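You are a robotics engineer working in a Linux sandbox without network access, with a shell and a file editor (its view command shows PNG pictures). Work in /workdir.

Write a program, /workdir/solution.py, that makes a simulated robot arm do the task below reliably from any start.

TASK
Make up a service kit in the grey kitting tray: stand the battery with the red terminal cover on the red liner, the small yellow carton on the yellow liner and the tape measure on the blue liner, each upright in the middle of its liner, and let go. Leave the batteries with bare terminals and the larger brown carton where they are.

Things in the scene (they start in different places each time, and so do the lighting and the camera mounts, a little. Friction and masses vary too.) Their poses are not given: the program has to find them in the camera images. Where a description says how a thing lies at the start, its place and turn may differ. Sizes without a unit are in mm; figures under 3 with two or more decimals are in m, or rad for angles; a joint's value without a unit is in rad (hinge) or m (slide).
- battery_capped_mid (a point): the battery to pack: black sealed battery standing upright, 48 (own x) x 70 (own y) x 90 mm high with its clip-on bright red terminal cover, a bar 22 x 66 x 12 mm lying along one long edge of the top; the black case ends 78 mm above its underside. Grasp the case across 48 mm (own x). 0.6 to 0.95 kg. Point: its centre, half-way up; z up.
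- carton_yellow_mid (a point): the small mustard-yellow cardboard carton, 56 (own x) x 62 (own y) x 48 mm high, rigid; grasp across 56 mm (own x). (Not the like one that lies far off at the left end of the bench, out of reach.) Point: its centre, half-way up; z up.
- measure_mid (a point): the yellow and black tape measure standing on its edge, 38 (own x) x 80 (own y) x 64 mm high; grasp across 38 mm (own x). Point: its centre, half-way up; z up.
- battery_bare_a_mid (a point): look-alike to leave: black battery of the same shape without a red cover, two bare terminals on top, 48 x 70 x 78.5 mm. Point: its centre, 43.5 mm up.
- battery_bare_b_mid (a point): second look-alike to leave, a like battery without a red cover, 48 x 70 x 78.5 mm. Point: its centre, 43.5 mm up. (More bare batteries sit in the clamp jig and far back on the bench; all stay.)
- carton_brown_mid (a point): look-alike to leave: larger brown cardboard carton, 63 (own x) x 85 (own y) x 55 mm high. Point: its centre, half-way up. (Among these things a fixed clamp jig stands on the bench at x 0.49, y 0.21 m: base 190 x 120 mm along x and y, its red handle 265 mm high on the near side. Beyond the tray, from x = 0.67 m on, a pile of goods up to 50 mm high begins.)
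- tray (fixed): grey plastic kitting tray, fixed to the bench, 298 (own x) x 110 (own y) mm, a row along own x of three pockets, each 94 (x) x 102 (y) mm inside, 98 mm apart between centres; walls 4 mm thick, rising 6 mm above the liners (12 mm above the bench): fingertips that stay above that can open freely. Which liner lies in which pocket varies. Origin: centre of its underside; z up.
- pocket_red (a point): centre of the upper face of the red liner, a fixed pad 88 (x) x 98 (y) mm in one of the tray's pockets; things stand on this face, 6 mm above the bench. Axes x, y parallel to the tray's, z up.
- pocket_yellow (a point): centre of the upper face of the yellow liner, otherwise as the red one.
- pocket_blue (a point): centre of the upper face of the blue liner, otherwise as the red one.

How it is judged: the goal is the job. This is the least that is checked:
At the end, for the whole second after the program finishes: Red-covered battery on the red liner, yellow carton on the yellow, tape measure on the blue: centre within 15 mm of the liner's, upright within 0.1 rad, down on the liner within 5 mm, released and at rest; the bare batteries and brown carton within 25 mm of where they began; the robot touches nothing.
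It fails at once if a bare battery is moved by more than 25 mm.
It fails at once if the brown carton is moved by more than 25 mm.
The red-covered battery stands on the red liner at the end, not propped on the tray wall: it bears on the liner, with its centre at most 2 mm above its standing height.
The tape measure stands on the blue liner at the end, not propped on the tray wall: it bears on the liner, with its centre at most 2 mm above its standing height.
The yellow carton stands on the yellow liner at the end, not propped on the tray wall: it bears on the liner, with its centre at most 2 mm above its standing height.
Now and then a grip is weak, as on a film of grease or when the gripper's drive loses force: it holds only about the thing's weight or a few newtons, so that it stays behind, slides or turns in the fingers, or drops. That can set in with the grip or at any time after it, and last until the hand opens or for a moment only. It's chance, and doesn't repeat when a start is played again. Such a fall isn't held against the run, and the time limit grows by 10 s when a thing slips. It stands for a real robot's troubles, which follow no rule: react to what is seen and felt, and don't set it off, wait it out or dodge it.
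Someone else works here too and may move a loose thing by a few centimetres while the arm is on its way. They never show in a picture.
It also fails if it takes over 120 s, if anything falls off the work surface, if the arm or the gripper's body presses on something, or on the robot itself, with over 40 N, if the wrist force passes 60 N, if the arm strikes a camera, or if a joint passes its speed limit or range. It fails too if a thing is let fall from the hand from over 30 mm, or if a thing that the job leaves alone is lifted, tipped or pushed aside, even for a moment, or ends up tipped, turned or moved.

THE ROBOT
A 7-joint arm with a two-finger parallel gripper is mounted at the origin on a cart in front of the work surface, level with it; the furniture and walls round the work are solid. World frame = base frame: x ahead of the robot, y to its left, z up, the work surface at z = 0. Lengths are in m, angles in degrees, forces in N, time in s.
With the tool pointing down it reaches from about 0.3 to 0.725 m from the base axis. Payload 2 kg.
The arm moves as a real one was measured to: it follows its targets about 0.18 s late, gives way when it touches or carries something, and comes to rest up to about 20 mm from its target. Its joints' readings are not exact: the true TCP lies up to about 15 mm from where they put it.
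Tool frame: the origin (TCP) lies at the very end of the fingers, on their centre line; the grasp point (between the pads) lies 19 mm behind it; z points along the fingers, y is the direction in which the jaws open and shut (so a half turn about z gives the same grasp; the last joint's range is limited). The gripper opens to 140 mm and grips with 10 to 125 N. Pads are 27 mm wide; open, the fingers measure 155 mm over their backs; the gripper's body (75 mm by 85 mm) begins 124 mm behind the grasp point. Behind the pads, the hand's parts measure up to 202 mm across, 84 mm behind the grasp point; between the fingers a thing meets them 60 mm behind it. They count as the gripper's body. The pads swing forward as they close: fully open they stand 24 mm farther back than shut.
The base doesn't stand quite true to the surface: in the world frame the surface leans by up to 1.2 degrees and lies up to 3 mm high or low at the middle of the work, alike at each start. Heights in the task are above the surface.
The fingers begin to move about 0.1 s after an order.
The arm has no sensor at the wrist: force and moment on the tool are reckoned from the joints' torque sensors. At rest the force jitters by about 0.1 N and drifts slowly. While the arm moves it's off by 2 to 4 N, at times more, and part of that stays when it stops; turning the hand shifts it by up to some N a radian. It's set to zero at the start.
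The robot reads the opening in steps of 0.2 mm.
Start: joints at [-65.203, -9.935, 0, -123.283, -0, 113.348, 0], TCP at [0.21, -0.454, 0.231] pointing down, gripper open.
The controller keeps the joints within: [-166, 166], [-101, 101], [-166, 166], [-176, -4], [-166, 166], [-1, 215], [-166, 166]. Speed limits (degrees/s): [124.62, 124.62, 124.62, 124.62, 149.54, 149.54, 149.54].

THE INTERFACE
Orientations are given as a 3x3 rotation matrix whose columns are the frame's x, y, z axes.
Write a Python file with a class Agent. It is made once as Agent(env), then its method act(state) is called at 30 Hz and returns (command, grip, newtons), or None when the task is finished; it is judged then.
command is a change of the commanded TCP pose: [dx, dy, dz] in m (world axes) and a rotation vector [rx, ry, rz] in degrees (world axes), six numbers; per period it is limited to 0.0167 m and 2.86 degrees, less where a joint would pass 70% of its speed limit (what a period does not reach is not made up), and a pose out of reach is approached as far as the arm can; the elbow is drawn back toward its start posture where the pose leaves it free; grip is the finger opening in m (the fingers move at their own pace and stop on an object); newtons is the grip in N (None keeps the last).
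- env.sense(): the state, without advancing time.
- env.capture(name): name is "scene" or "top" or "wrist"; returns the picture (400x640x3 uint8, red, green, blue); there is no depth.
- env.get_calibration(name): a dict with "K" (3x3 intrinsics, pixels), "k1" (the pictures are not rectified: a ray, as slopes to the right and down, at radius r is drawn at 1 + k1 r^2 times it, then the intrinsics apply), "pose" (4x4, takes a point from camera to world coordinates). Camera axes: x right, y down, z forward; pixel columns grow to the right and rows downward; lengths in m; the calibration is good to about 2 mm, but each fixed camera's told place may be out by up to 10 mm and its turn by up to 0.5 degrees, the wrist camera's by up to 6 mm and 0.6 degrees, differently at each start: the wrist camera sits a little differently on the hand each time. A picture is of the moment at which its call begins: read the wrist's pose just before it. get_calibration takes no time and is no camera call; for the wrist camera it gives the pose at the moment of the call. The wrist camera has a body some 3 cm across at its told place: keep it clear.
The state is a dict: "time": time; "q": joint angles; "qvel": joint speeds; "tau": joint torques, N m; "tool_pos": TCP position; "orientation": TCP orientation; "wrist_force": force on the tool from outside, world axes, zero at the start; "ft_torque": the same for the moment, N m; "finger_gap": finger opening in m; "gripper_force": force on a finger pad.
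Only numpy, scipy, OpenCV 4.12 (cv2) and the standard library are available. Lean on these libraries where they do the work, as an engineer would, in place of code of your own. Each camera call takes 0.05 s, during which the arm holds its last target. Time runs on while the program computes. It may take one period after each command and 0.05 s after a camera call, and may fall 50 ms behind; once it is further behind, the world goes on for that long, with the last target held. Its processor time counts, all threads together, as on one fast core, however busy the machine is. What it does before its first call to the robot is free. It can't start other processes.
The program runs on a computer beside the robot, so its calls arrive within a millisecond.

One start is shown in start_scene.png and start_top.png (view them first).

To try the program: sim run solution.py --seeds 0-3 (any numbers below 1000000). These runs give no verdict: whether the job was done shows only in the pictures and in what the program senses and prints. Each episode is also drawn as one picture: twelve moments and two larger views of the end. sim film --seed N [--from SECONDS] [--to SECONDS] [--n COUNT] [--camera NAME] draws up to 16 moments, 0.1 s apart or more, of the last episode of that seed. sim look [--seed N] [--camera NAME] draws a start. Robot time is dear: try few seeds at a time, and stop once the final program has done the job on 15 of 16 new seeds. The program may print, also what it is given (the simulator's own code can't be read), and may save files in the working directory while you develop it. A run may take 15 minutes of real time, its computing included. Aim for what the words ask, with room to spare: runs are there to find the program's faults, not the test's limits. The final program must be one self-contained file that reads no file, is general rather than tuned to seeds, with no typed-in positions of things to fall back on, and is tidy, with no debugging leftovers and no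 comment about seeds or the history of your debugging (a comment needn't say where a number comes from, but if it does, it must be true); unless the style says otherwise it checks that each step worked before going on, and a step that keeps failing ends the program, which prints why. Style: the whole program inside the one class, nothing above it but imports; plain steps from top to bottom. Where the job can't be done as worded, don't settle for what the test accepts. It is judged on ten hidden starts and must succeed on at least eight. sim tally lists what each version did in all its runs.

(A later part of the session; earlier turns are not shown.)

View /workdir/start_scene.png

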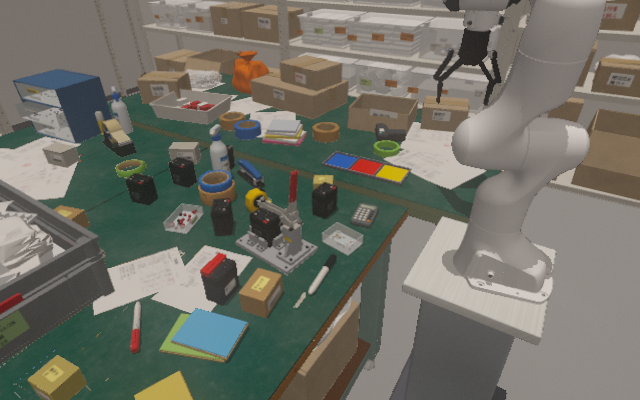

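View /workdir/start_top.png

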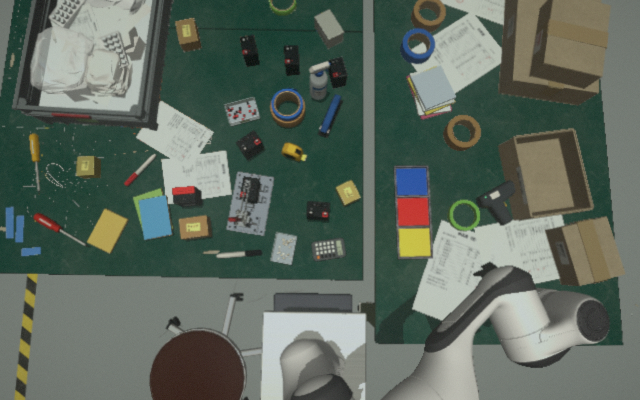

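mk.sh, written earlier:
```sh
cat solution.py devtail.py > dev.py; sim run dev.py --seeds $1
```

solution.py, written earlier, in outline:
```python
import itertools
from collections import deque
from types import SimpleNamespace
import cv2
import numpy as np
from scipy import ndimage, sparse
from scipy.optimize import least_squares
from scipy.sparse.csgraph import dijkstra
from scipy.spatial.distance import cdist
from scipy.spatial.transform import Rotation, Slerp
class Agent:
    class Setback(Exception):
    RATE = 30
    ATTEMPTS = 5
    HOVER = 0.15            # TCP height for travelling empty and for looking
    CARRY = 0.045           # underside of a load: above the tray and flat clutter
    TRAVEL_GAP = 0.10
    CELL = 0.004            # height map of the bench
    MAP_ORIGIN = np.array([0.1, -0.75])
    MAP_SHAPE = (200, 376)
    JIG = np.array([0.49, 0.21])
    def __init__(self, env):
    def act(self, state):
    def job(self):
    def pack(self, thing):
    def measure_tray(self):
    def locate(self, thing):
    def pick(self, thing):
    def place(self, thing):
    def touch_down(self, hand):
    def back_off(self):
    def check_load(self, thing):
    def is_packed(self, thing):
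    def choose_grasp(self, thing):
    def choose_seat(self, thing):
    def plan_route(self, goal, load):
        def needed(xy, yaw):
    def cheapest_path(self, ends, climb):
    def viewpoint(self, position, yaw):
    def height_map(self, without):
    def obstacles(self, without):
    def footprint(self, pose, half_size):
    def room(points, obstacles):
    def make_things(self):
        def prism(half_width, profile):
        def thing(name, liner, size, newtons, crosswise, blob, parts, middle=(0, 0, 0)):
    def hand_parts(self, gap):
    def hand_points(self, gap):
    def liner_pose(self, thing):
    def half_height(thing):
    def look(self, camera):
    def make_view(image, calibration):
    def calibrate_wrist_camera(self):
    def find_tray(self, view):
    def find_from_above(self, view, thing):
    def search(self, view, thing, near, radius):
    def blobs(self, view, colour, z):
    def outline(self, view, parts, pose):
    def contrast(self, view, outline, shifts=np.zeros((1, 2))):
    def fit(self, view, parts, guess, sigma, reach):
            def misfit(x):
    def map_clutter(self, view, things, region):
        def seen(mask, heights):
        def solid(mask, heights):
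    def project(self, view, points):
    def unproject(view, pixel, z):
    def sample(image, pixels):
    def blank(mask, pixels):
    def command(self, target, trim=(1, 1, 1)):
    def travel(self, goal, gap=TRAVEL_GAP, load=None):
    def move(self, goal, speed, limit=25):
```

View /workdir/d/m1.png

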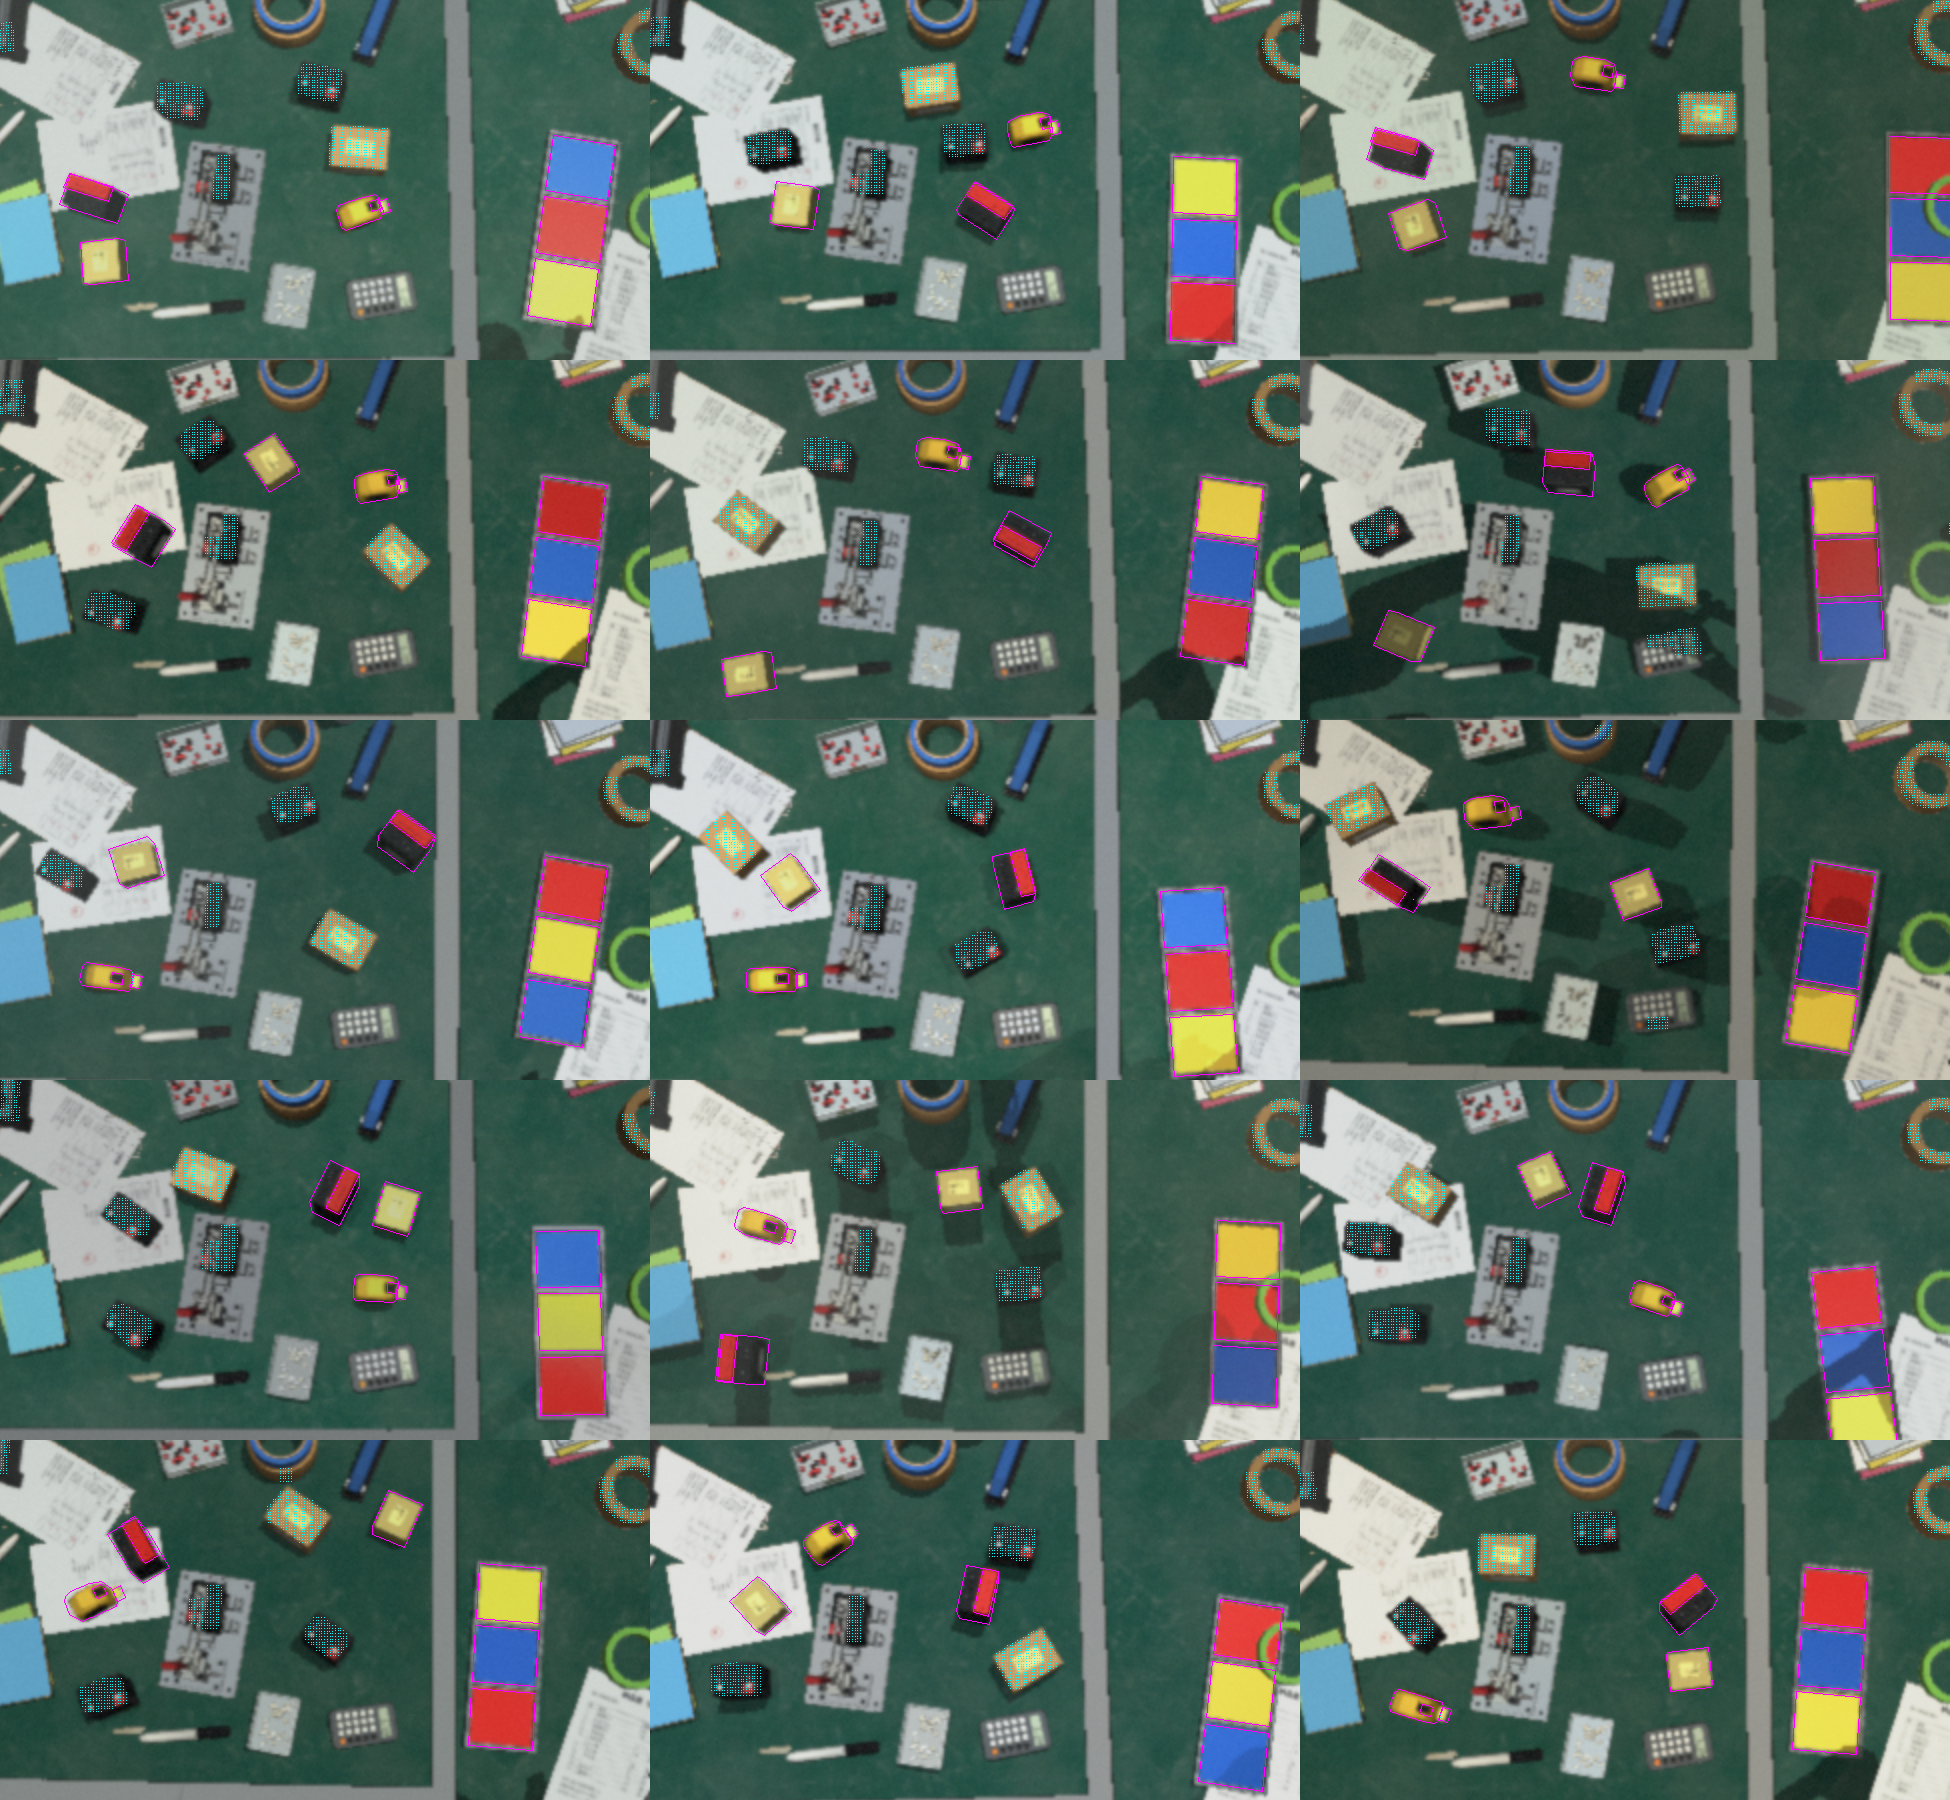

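```bash
cd /workdir; cat > show.py <<'E'
import pickle,sys,cv2,numpy as np
from types import SimpleNamespace as NS
from solution import Agent
R,L=pickle.load(open(f'd/r_{sys.argv[1]}.pkl','rb'));a=Agent.__new__(Agent)
t0,t1=(map(float,sys.argv[2:4])) if len(sys.argv)>2 else (0,999)
R=[r for r in R if t0<=r['t']<=t1];R=[R[i] for i in sorted(set(np.linspace(0,len(R)-1,12).astype(int)))];O=[]
for r in R:
    o=r['img'][...,::-1].copy();q=0
    if r['fits']:
        q,T,P=max(r['fits'],key=lambda f:f[0])
        for C,_ in P:cv2.polylines(o,[cv2.convexHull(np.rint(a.project(NS(**r),a.apply(T,C))).astype('i4'))],True,(255,0,255),1)
    cv2.putText(o,'%.1f q%.2f'%(r['t'],q),(5,20),0,.7,(0,255,255),2);O.append(o)
while len(O)%3:O.append(O[0]*0)
cv2.imwrite('d/m.png',np.vstack([np.hstack(O[i:i+3]) for i in range(0,len(O),3)]))
E
sh mk.sh 2-3
```

```text
seed 2: ran (76.28 s, 1.07 s of it while the program computed)
  peaks (forces smoothed over 0.04 s; joint_speed as a share of its limit): {'wrist_N': 8.87, 'joint_speed': 0.58}; upsets: ['battery_capped was moved 19 mm at 29.1 s']
  printed:
       top battery [0.412 0.378 0.045] -31 0.86
       top carton [0.576 0.428 0.023] 91 0.86
       top tape measure [0.674 0.096 0.032] -147 0.83
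       mount [ 3.6 -1.4  0.5  0.   0.   0.3] 0.72
       on liner tape measure [177.8 426.5  29.5] -147.5
       held 14.0 tape measure [ -3.1   0.1 -14.4] [0.1 2.8 0. ] 0.49 36.8 [ 1.6 -0.5 -4.4]
       held 14.4 tape measure [ -3.6   0.1 -16. ] [ 0.1  0.6 -0. ] 0.49 36.8 [ 1.  -0.1 -2.9]
       held 14.9 tape measure [ -3.8   0.2 -16.7] [ 0.1  0.3 -0.1] 0.5 36.8 [ 2.  -0.6 -2.2]
       held 15.3 tape measure [ -4.    0.2 -17.4] [ 0.1  0.1 -0.1] 0.5 36.8 [-0.5  1.3 -3.9]
       held 15.8 tape measure [ -4.    0.2 -17.5] [ 0.1  0.  -0. ] 0.51 36.8 [-0.1  0.5 -1.2]
       held 16.2 tape measure [ -4.3   0.2 -17.6] [ 0.1  0.2 -0.1] 0.49 36.8 [ 1.5 -0.4 -2.4]
       held 16.7 tape measure [ -4.2   0.2 -18. ] [0.1 0.5 0.1] 0.47 36.8 [ 0.5 -0.1 -2.5]
       held 17.1 tape measure [ -4.3   0.1 -21.8] [ 0.1 -2.  -0.3] 0.51 36.8 [-0.8 -0.4 -3.2]
       held 18.8 tape measure [ -4.4   0.1 -18. ] [0.1 2.3 0.2] 0.49 36.8 [-0.4 -0.2 -2.3]
       on liner tape measure [-0.4 -3.5 27.3] 178.1
       on liner battery [128.2 707.9  49.8] -30.7
       held 37.7 battery [ -1.9  -1.1 -20. ] [-0.1  1.3 -0.1] 0.78 46.8 [-1.   1.2 -7. ]
       held 38.2 battery [ -1.9  -1.1 -19.9] [ 0.  0. -0.] 0.79 46.8 [-0.8  0.8 -8. ]
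       held 38.7 battery [ -1.8  -1.1 -19.6] [ 0. -0.  0.] 0.75 46.8 [-0.3  1.3 -8.1]
       held 39.1 battery [ -1.8  -1.  -19.6] [ 0.  -0.1  0. ] 0.76 46.8 [ 1.7  3.  -9. ]
       held 39.6 battery [ -1.7  -1.1 -19.6] [ 0.  -0.1  0.1] 0.77 46.8 [-0.7  1.7 -7.5]
       held 40.0 battery [ -1.7  -1.1 -19.6] [-0.  0. -0.] 0.75 46.8 [-1.9  1.6 -8.4]
       held 40.5 battery [ -1.6  -1.2 -19.7] [0.  0.2 0. ] 0.76 46.8 [-0.2  1.2 -7.5]
       held 40.9 battery [ -1.7  -1.1 -19.8] [ 0. -0. -0.] 0.78 46.8 [ 0.   1.6 -7.7]
       held 41.4 battery [ -1.6  -1.1 -19.7] [ 0.   0.1 -0. ] 0.77 46.8 [-0.9 -0.2 -8.2]
       held 41.8 battery [ -1.8  -1.1 -20.5] [ 0.   0.1 -0. ] 0.75 46.8 [-0.8  1.1 -8.1]
       held 42.3 battery [ -1.7  -1.1 -19.7] [-0.  -0.2  0.1] 0.76 46.8 [-0.4 -0.3 -6.7]
       held 42.7 battery [ -1.8  -1.1 -20.1] [ 0.   0.  -0.1] 0.77 46.8 [-1.   0.6 -7.9]
       held 43.2 battery [ -1.8  -1.1 -19.8] [ 0.  -0.1  0. ] 0.76 46.8 [-0.1  0.2 -8.1]
       held 43.6 battery [ -1.4  -1.1 -19.2] [0.1 0.2 0.2] 0.75 46.8 [ 0.2 -0.7 -7.4]
       held 44.8 battery [ -1.4  -1.2 -19.2] [0. 0. 0.] 0.74 46.8 [ 0.1 -1.6 -7.6]
       on liner battery [-2.6 -4.6 40.2] 179.7
       on liner carton [177.5 761.   28.3] 88.1
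       held 63.3 carton [-3.4 -0.4 -5.8] [ 0.  -0.7 -0. ] 0.95 54.2 [ 0.4  1.9 -1.6]
       held 63.9 carton [-3.4 -0.4 -5.8] [ 0.1 -0.1  0.1] 0.95 54.2 [ 2.   2.2 -0.6]
       held 64.3 carton [-3.9 -0.4 -6.7] [ 0.  -0.2  0.2] 0.97 54.2 [ 1.8  1.4 -1. ]
       held 64.8 carton [-4.1 -0.5 -7.3] [-0.   0.2 -0.1] 0.97 54.2 [0.2 0.3 0. ]
       held 65.2 carton [-4.  -0.5 -7.2] [-0.  -0.1 -0.1] 0.97 54.2 [-0.9  3.7 -0.9]
       held 65.7 carton [-4.  -0.5 -7.1] [-0.  -0.2 -0. ] 0.96 54.2 [-0.6  2.2 -1.9]
       held 66.1 carton [-3.8 -0.5 -7. ] [ 0.   0.5 -0. ] 0.97 54.2 [ 0.6  2.9 -0.5]
       held 66.5 carton [-3.9 -0.6 -6.9] [ 0.  -0.6  0. ] 0.97 54.2 [ 0.   2.3 -0.4]
       held 67.0 carton [-3.9 -0.5 -7.4] [ 0. -0.  0.] 0.95 54.2 [-0.4  3.1 -0.9]
       held 67.5 carton [-4.1 -0.5 -6.9] [0.  0.6 0.1] 0.96 54.2 [-0.5  2.1 -1.2]
       held 67.9 carton [-3.9 -0.6 -7. ] [ 0.  -0.1 -0.1] 0.97 54.2 [ 0.   2.  -0.4]
       held 69.7 carton [-3.3 -0.6 -3.8] [-0.   2.3 -0. ] 0.97 54.0 [-0.2 -0.1 -0.7]
       on liner carton [-2.6 -6.  22.8] 89.7
    Kit complete.
    log ca6f9
seed 3: ran (72.61 s, 1.21 s of it while the program computed)
  peaks (forces smoothed over 0.04 s; joint_speed as a share of its limit): {'wrist_N': 9.99, 'joint_speed': 0.54}; upsets: ['battery_capped was moved 25 mm at 3.7 s']
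  printed:
       top battery [ 0.566 -0.086  0.045] 162 0.92
       top carton [0.685 0.177 0.024] 110 0.96
       top tape measure [0.431 0.356 0.031] 151 0.81
       mount [-0.8 -0.1 -3.   0.   0.  -0.1] 0.69
       on liner battery [ -36.3 -227.6   43.8] -19.2
       held 12.8 battery [ -3.8  -1.  -19.2] [-0.1  1.1 -0.2] 0.77 46.8 [ -0.7  -1.2 -10.2]
       held 13.3 battery [ -3.7  -1.1 -19.1] [ 0.1  0.  -0. ] 0.78 46.8 [ -0.8  -0.2 -11.1]
       held 13.7 battery [ -3.6  -1.2 -18. ] [ 0.1  0.  -0. ] 0.72 46.8 [  0.6   0.5 -10.5]
       held 14.2 battery [ -3.8  -1.3 -18.4] [ 0.  -0.1 -0.1] 0.77 46.8 [-0.7  1.5 -9.9]
       held 16.0 battery [ -3.7  -1.3 -19. ] [0.1 0.1 0.2] 0.76 46.8 [ -0.   -1.4 -10.1]
    21.1 s, battery: not seen where it was expected
    22.0 s, battery: not seen where it was expected
    22.8 s, battery: not seen where it was expected
    23.7 s, battery: not seen where it was expected
       on liner battery [ 3.8  4.3 47.1] -0.7
       on liner carton [-286.6 -463.9   30.9] 106.7
       held 37.3 carton [-2.6  0.1 -3.9] [-0.  -0.7  0.1] 0.99 54.2 [-0.2 -0.  -2.9]
       held 37.7 carton [-2.6  0.2 -3.9] [-0.  -0.1  0.1] 0.99 54.2 [-0.2 -0.  -3.3]
       held 38.2 carton [-2.5  0.2 -3.8] [-0.  0.  0.] 0.98 54.2 [-0.3 -0.4 -1.8]
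       held 38.6 carton [-2.6  0.2 -3.9] [-0.   0.1 -0.1] 0.99 54.2 [-1.4  1.1 -1.3]
       held 39.1 carton [-2.6  0.2 -3.9] [-0.  -0.4  0.1] 0.99 54.2 [-0.3  1.2 -1.3]
       held 39.5 carton [-2.6  0.2 -3.9] [-0.1  0.2  0. ] 0.99 54.2 [ 0.1  1.6 -1.8]
       held 40.0 carton [-2.5  0.2 -3.9] [-0.   0.1  0. ] 0.99 54.2 [-1.7  0.  -1.7]
       held 40.4 carton [-2.3  0.1 -3.5] [-0.   0.  -0.1] 0.97 54.2 [-1.5 -0.3 -2.2]
       held 40.9 carton [-2.   0.  -2.9] [-0.  -0.4  0. ] 0.95 54.2 [-2.9  0.3 -1. ]
    44.7 s, carton: it did not come to bear on the surface
       on liner carton [ 5.6  4.9 24.1] 90.0
       on liner tape measure [-141.  -657.9   42.6] -33.4
       held 58.6 tape measure [  0.7  -0.1 -10.3] [0.4 0.5 0.1] 0.58 36.2 [-1.8 -1.1 -3.9]
       held 59.1 tape measure [ 0.9 -0.1 -9.6] [ 0.3 -0.1 -0.1] 0.56 36.2 [-1.1 -0.5 -3.6]
       held 59.6 tape measure [ 1.  -0.1 -9. ] [ 0.  -0.1  0. ] 0.58 36.2 [-1.  -0.7 -1.4]
       held 60.0 tape measure [ 1.1 -0.2 -8.5] [-0.  -0.1 -0.1] 0.57 36.2 [-0.   0.3 -2.8]
       held 60.5 tape measure [ 1.3 -0.2 -7.7] [-0.  -0.1 -0.1] 0.57 36.2 [-2.9  0.8 -1.7]
       held 60.9 tape measure [ 1.4 -0.3 -7.4] [-0.1 -0.1 -0. ] 0.57 36.2 [-1.9  0.3 -2.8]
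       held 61.4 tape measure [ 2.2 -0.5 -3.1] [ 0.1 -1.   0. ] 0.6 36.2 [-0.7  0.4 -2.9]
       held 61.8 tape measure [ 2.6 -0.6 -0.6] [-0.  -0.3 -0. ] 0.59 36.2 [-1.1  0.6 -2.9]
       held 62.3 tape measure [ 2.6 -0.6 -1.1] [ 0.  -0.2 -0.1] 0.62 36.2 [-0.4  0.4 -2.9]
       held 62.7 tape measure [ 2.5 -0.6 -1.2] [ 0.1  0.  -0. ] 0.61 36.2 [-0.6  1.1 -2.7]
       held 63.2 tape measure [ 2.2 -0.6 -2.8] [0.1 0.2 0. ] 0.61 36.2 [ 0.5 -0.  -1.9]
       held 63.6 tape measure [ 1.5 -0.7 -4.9] [ 0.   0.1 -0.1] 0.52 36.2 [-0.3  0.4 -3.5]
       held 64.1 tape measure [ 1.7 -0.5 -6. ] [-0.1  0.9 -0.1] 0.58 36.2 [ 0.8 -0.1 -2.9]
       held 65.5 tape measure [ 1.5 -0.4 -6.4] [-0.1  0.   0. ] 0.6 36.2 [-0.7 -1.4 -3.1]
       on liner tape measure [ 4.6  5.4 35.8] 178.0
    Kit complete.
    log 4d3fa
seed 2 drawn, picture: /workdir/pics/film_11_2.png
seed 3 drawn, picture: /workdir/pics/film_11_3.png
2 run
```

```bash
cd /workdir; python3 show.py 4d3fa 4 25; cp d/m.png d/m2.png; python3 show.py 4d3fa 40 80
```

View /workdir/d/m2.png

View /workdir/d/m.png

View /workdir/pics/film_11_2.png

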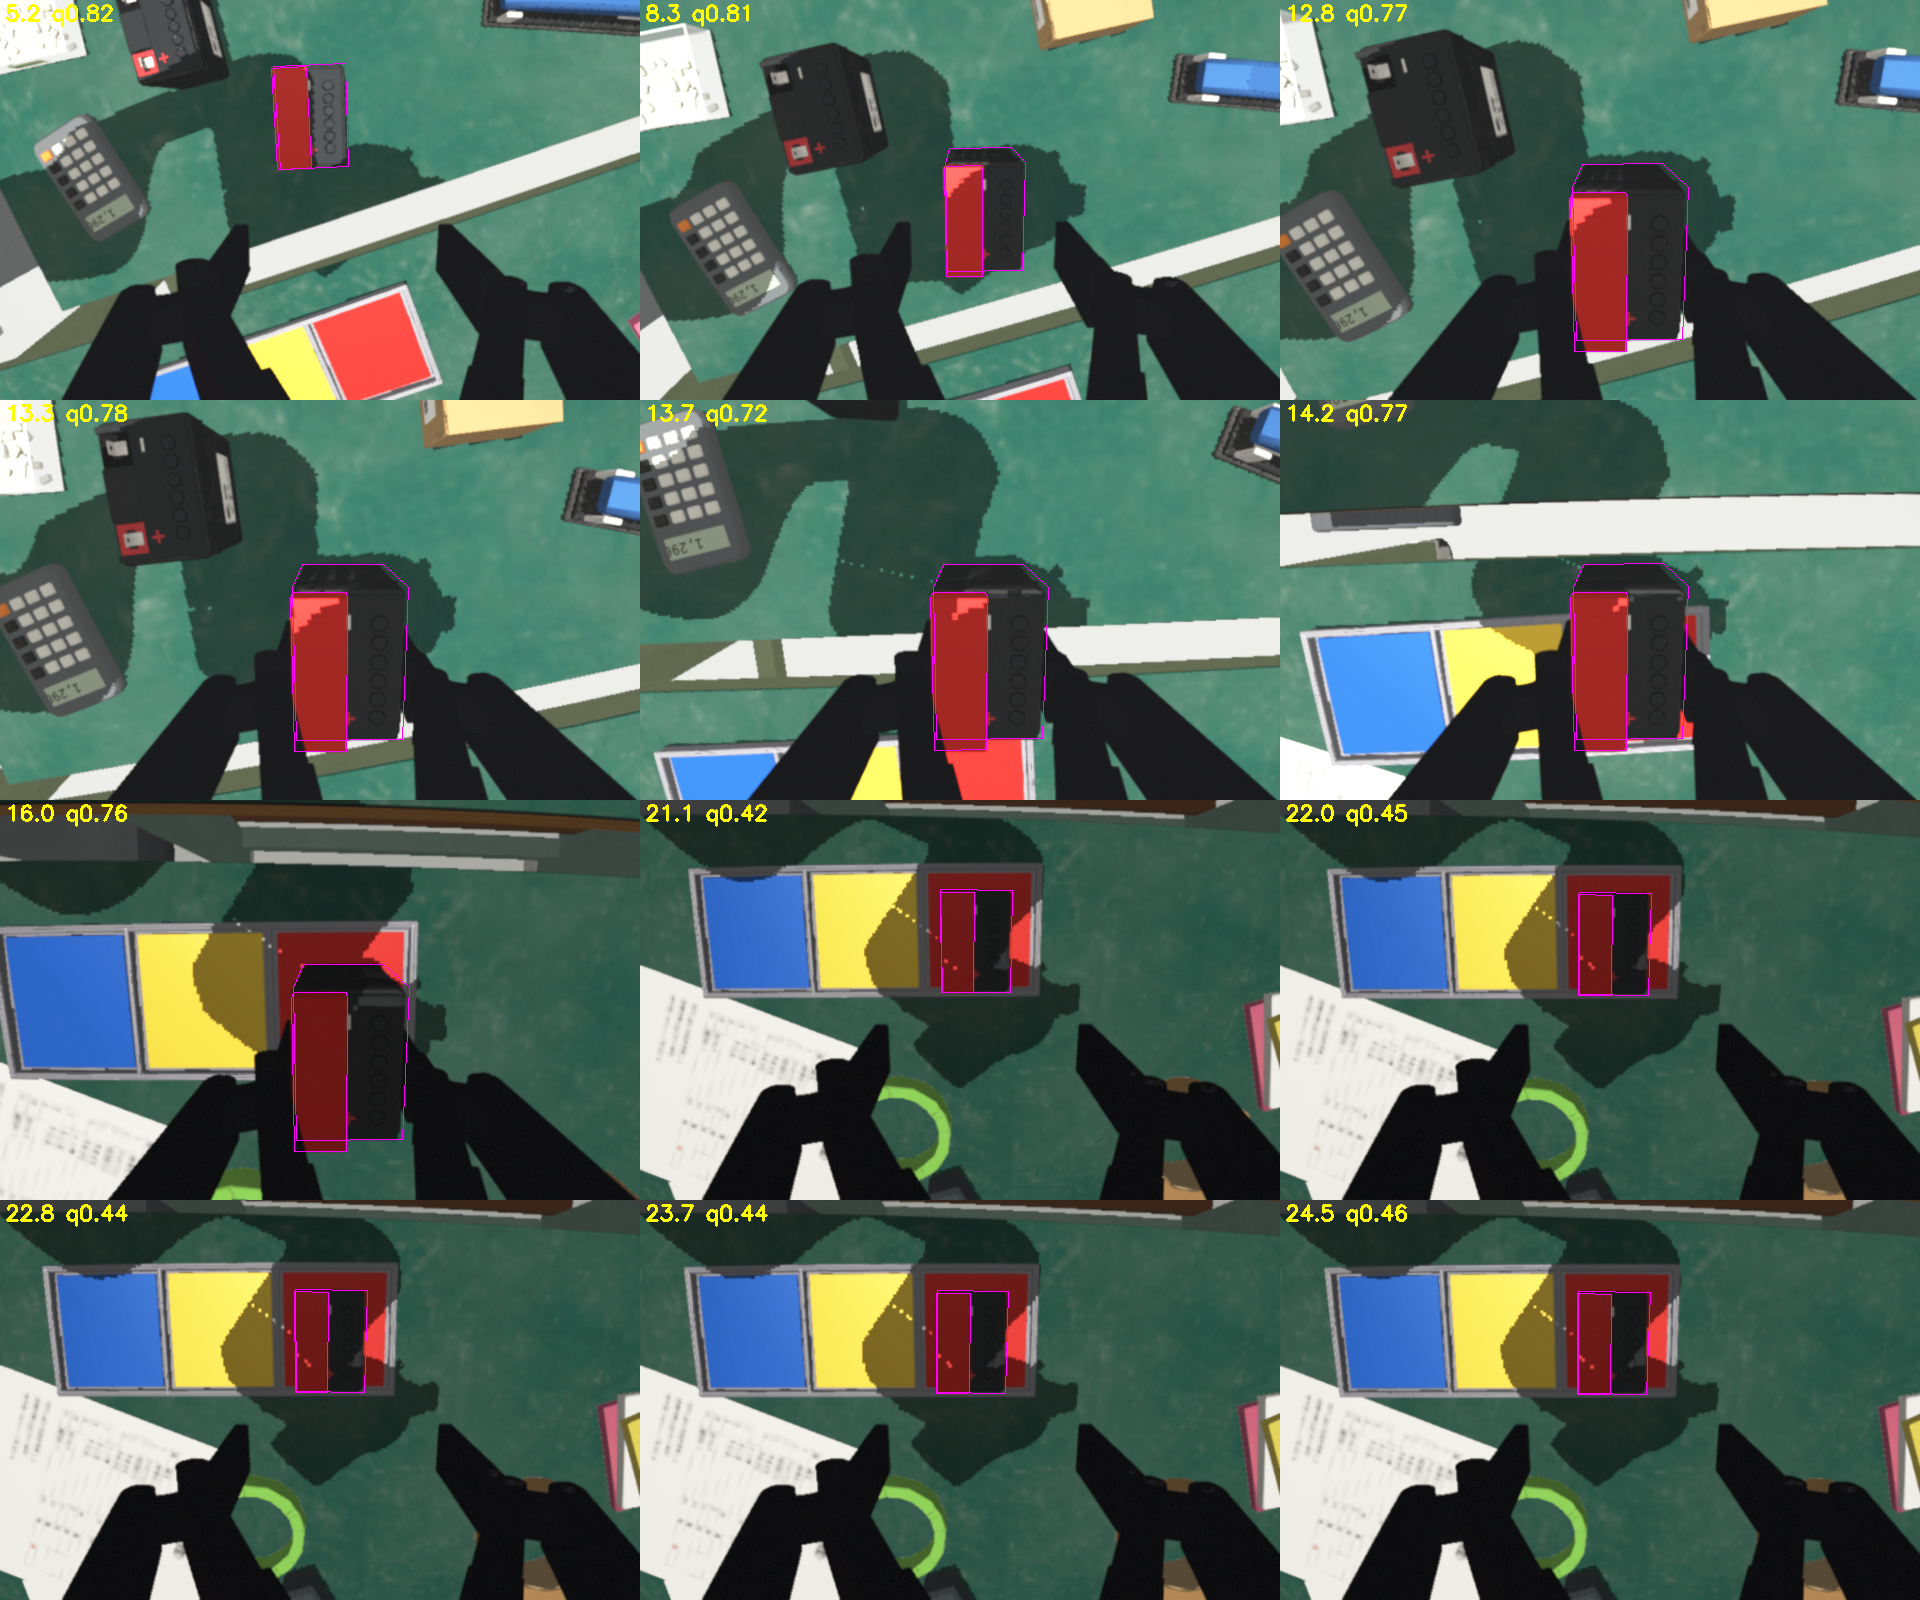

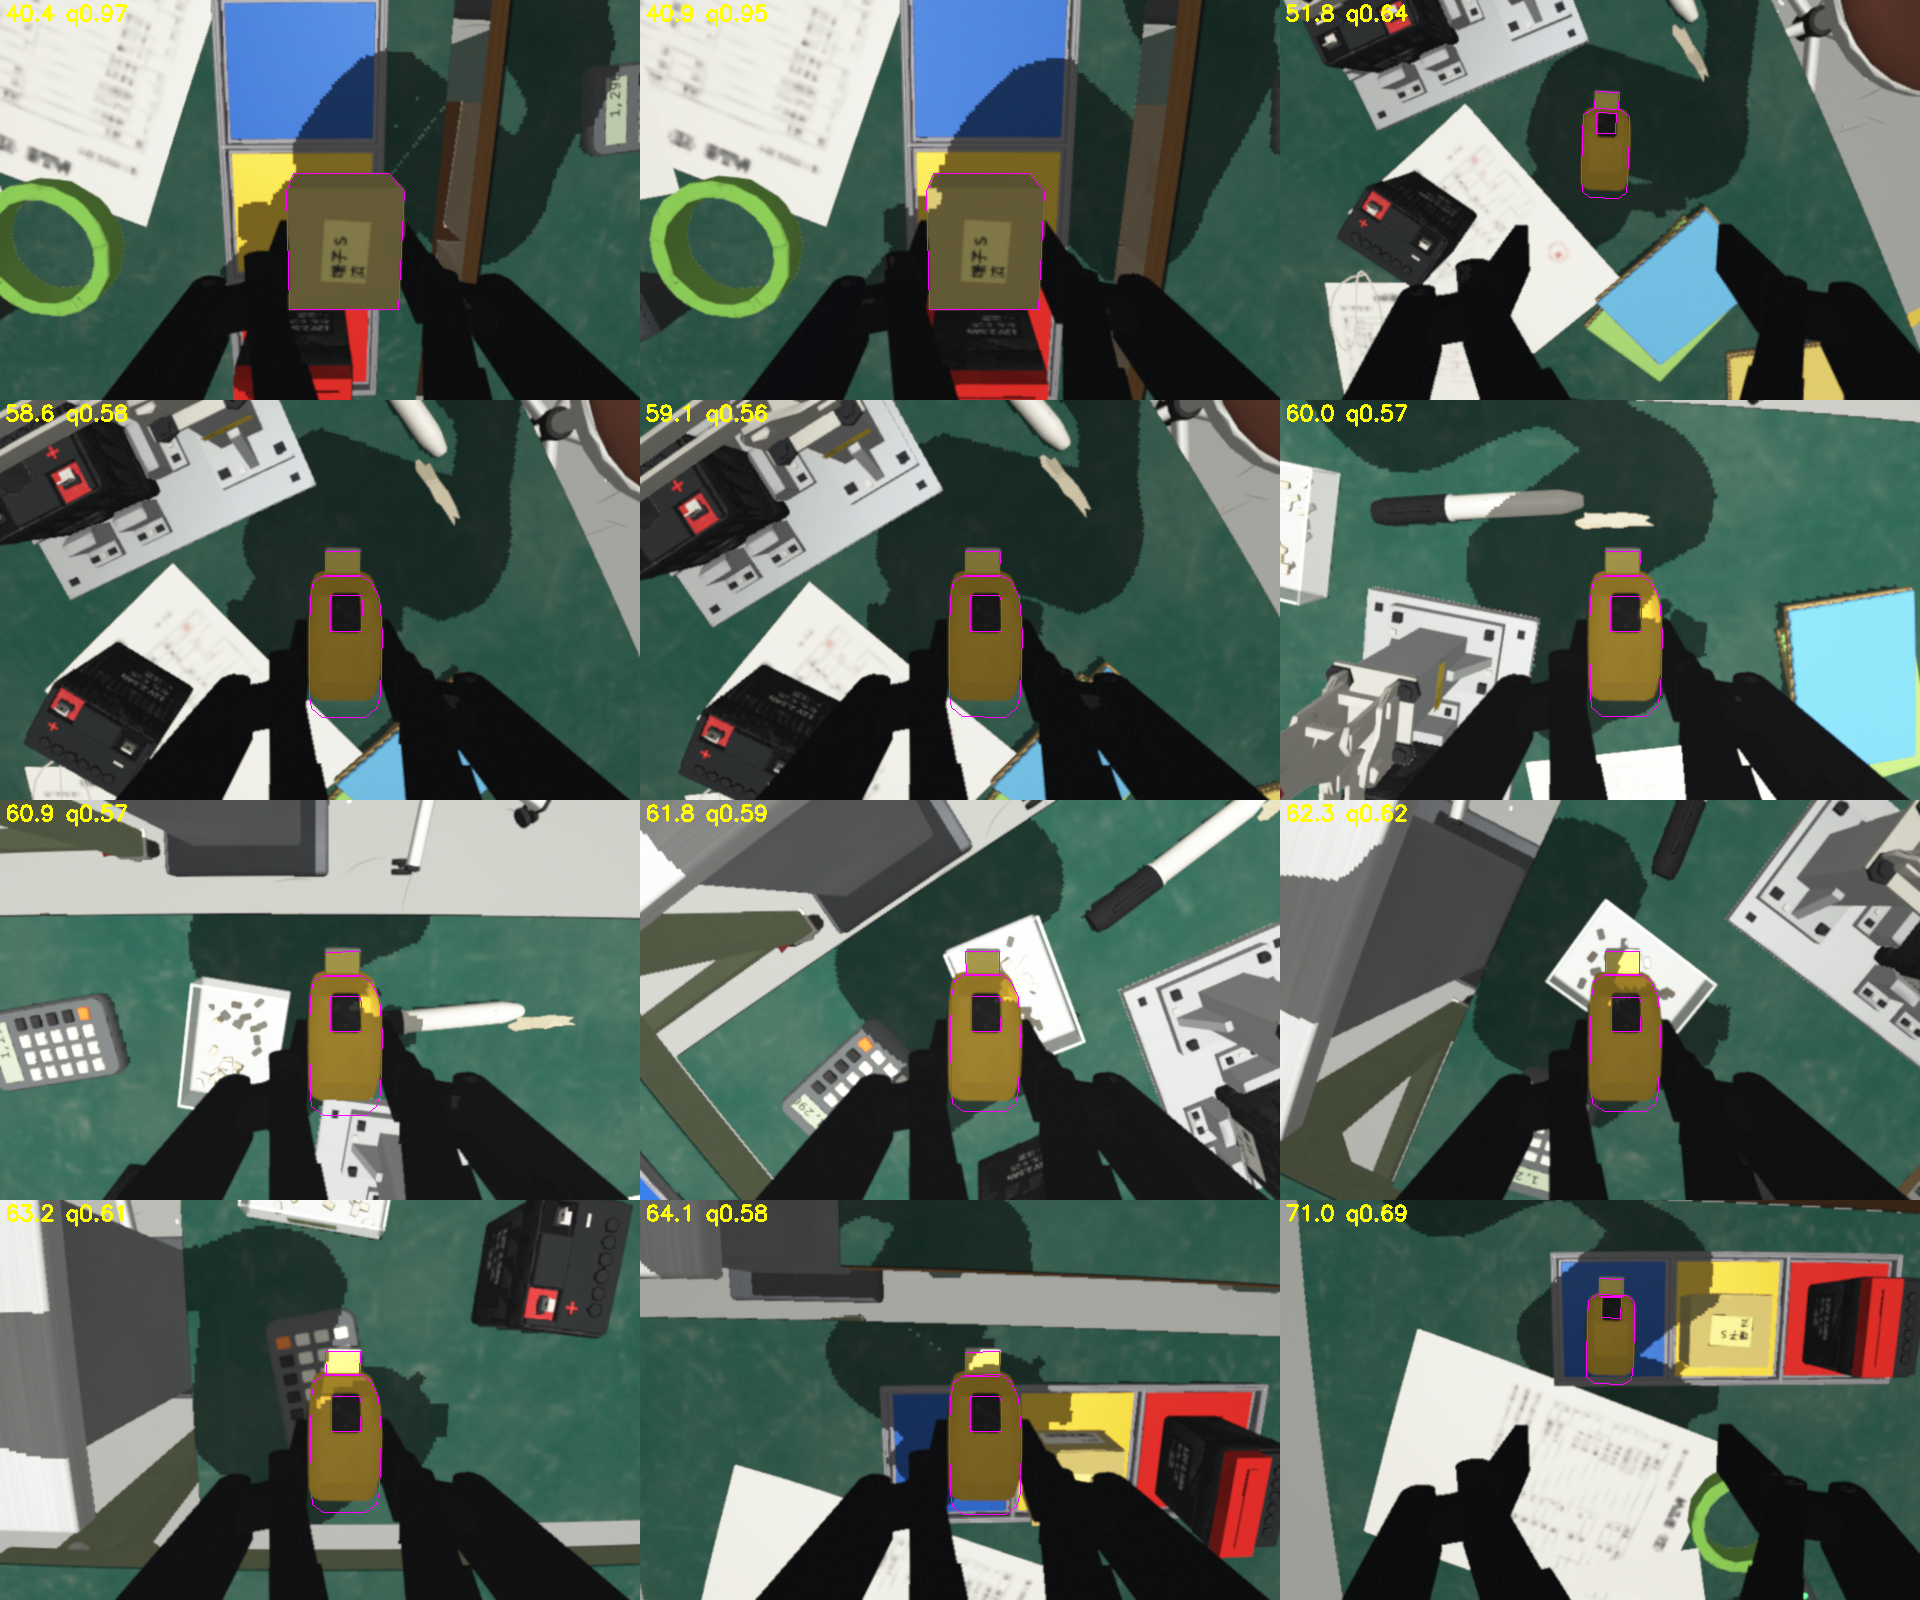

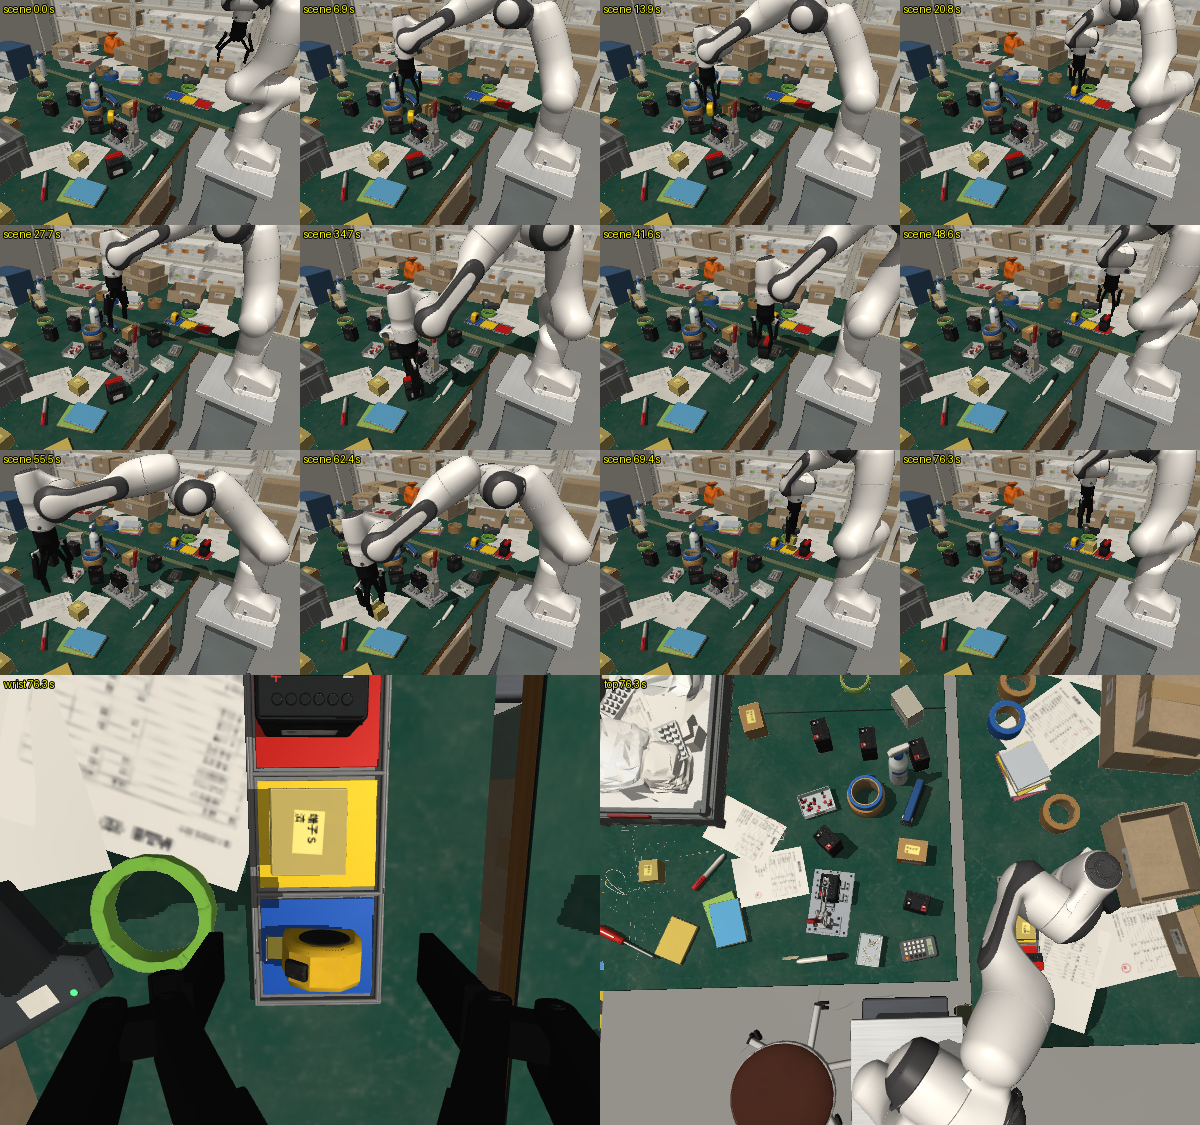

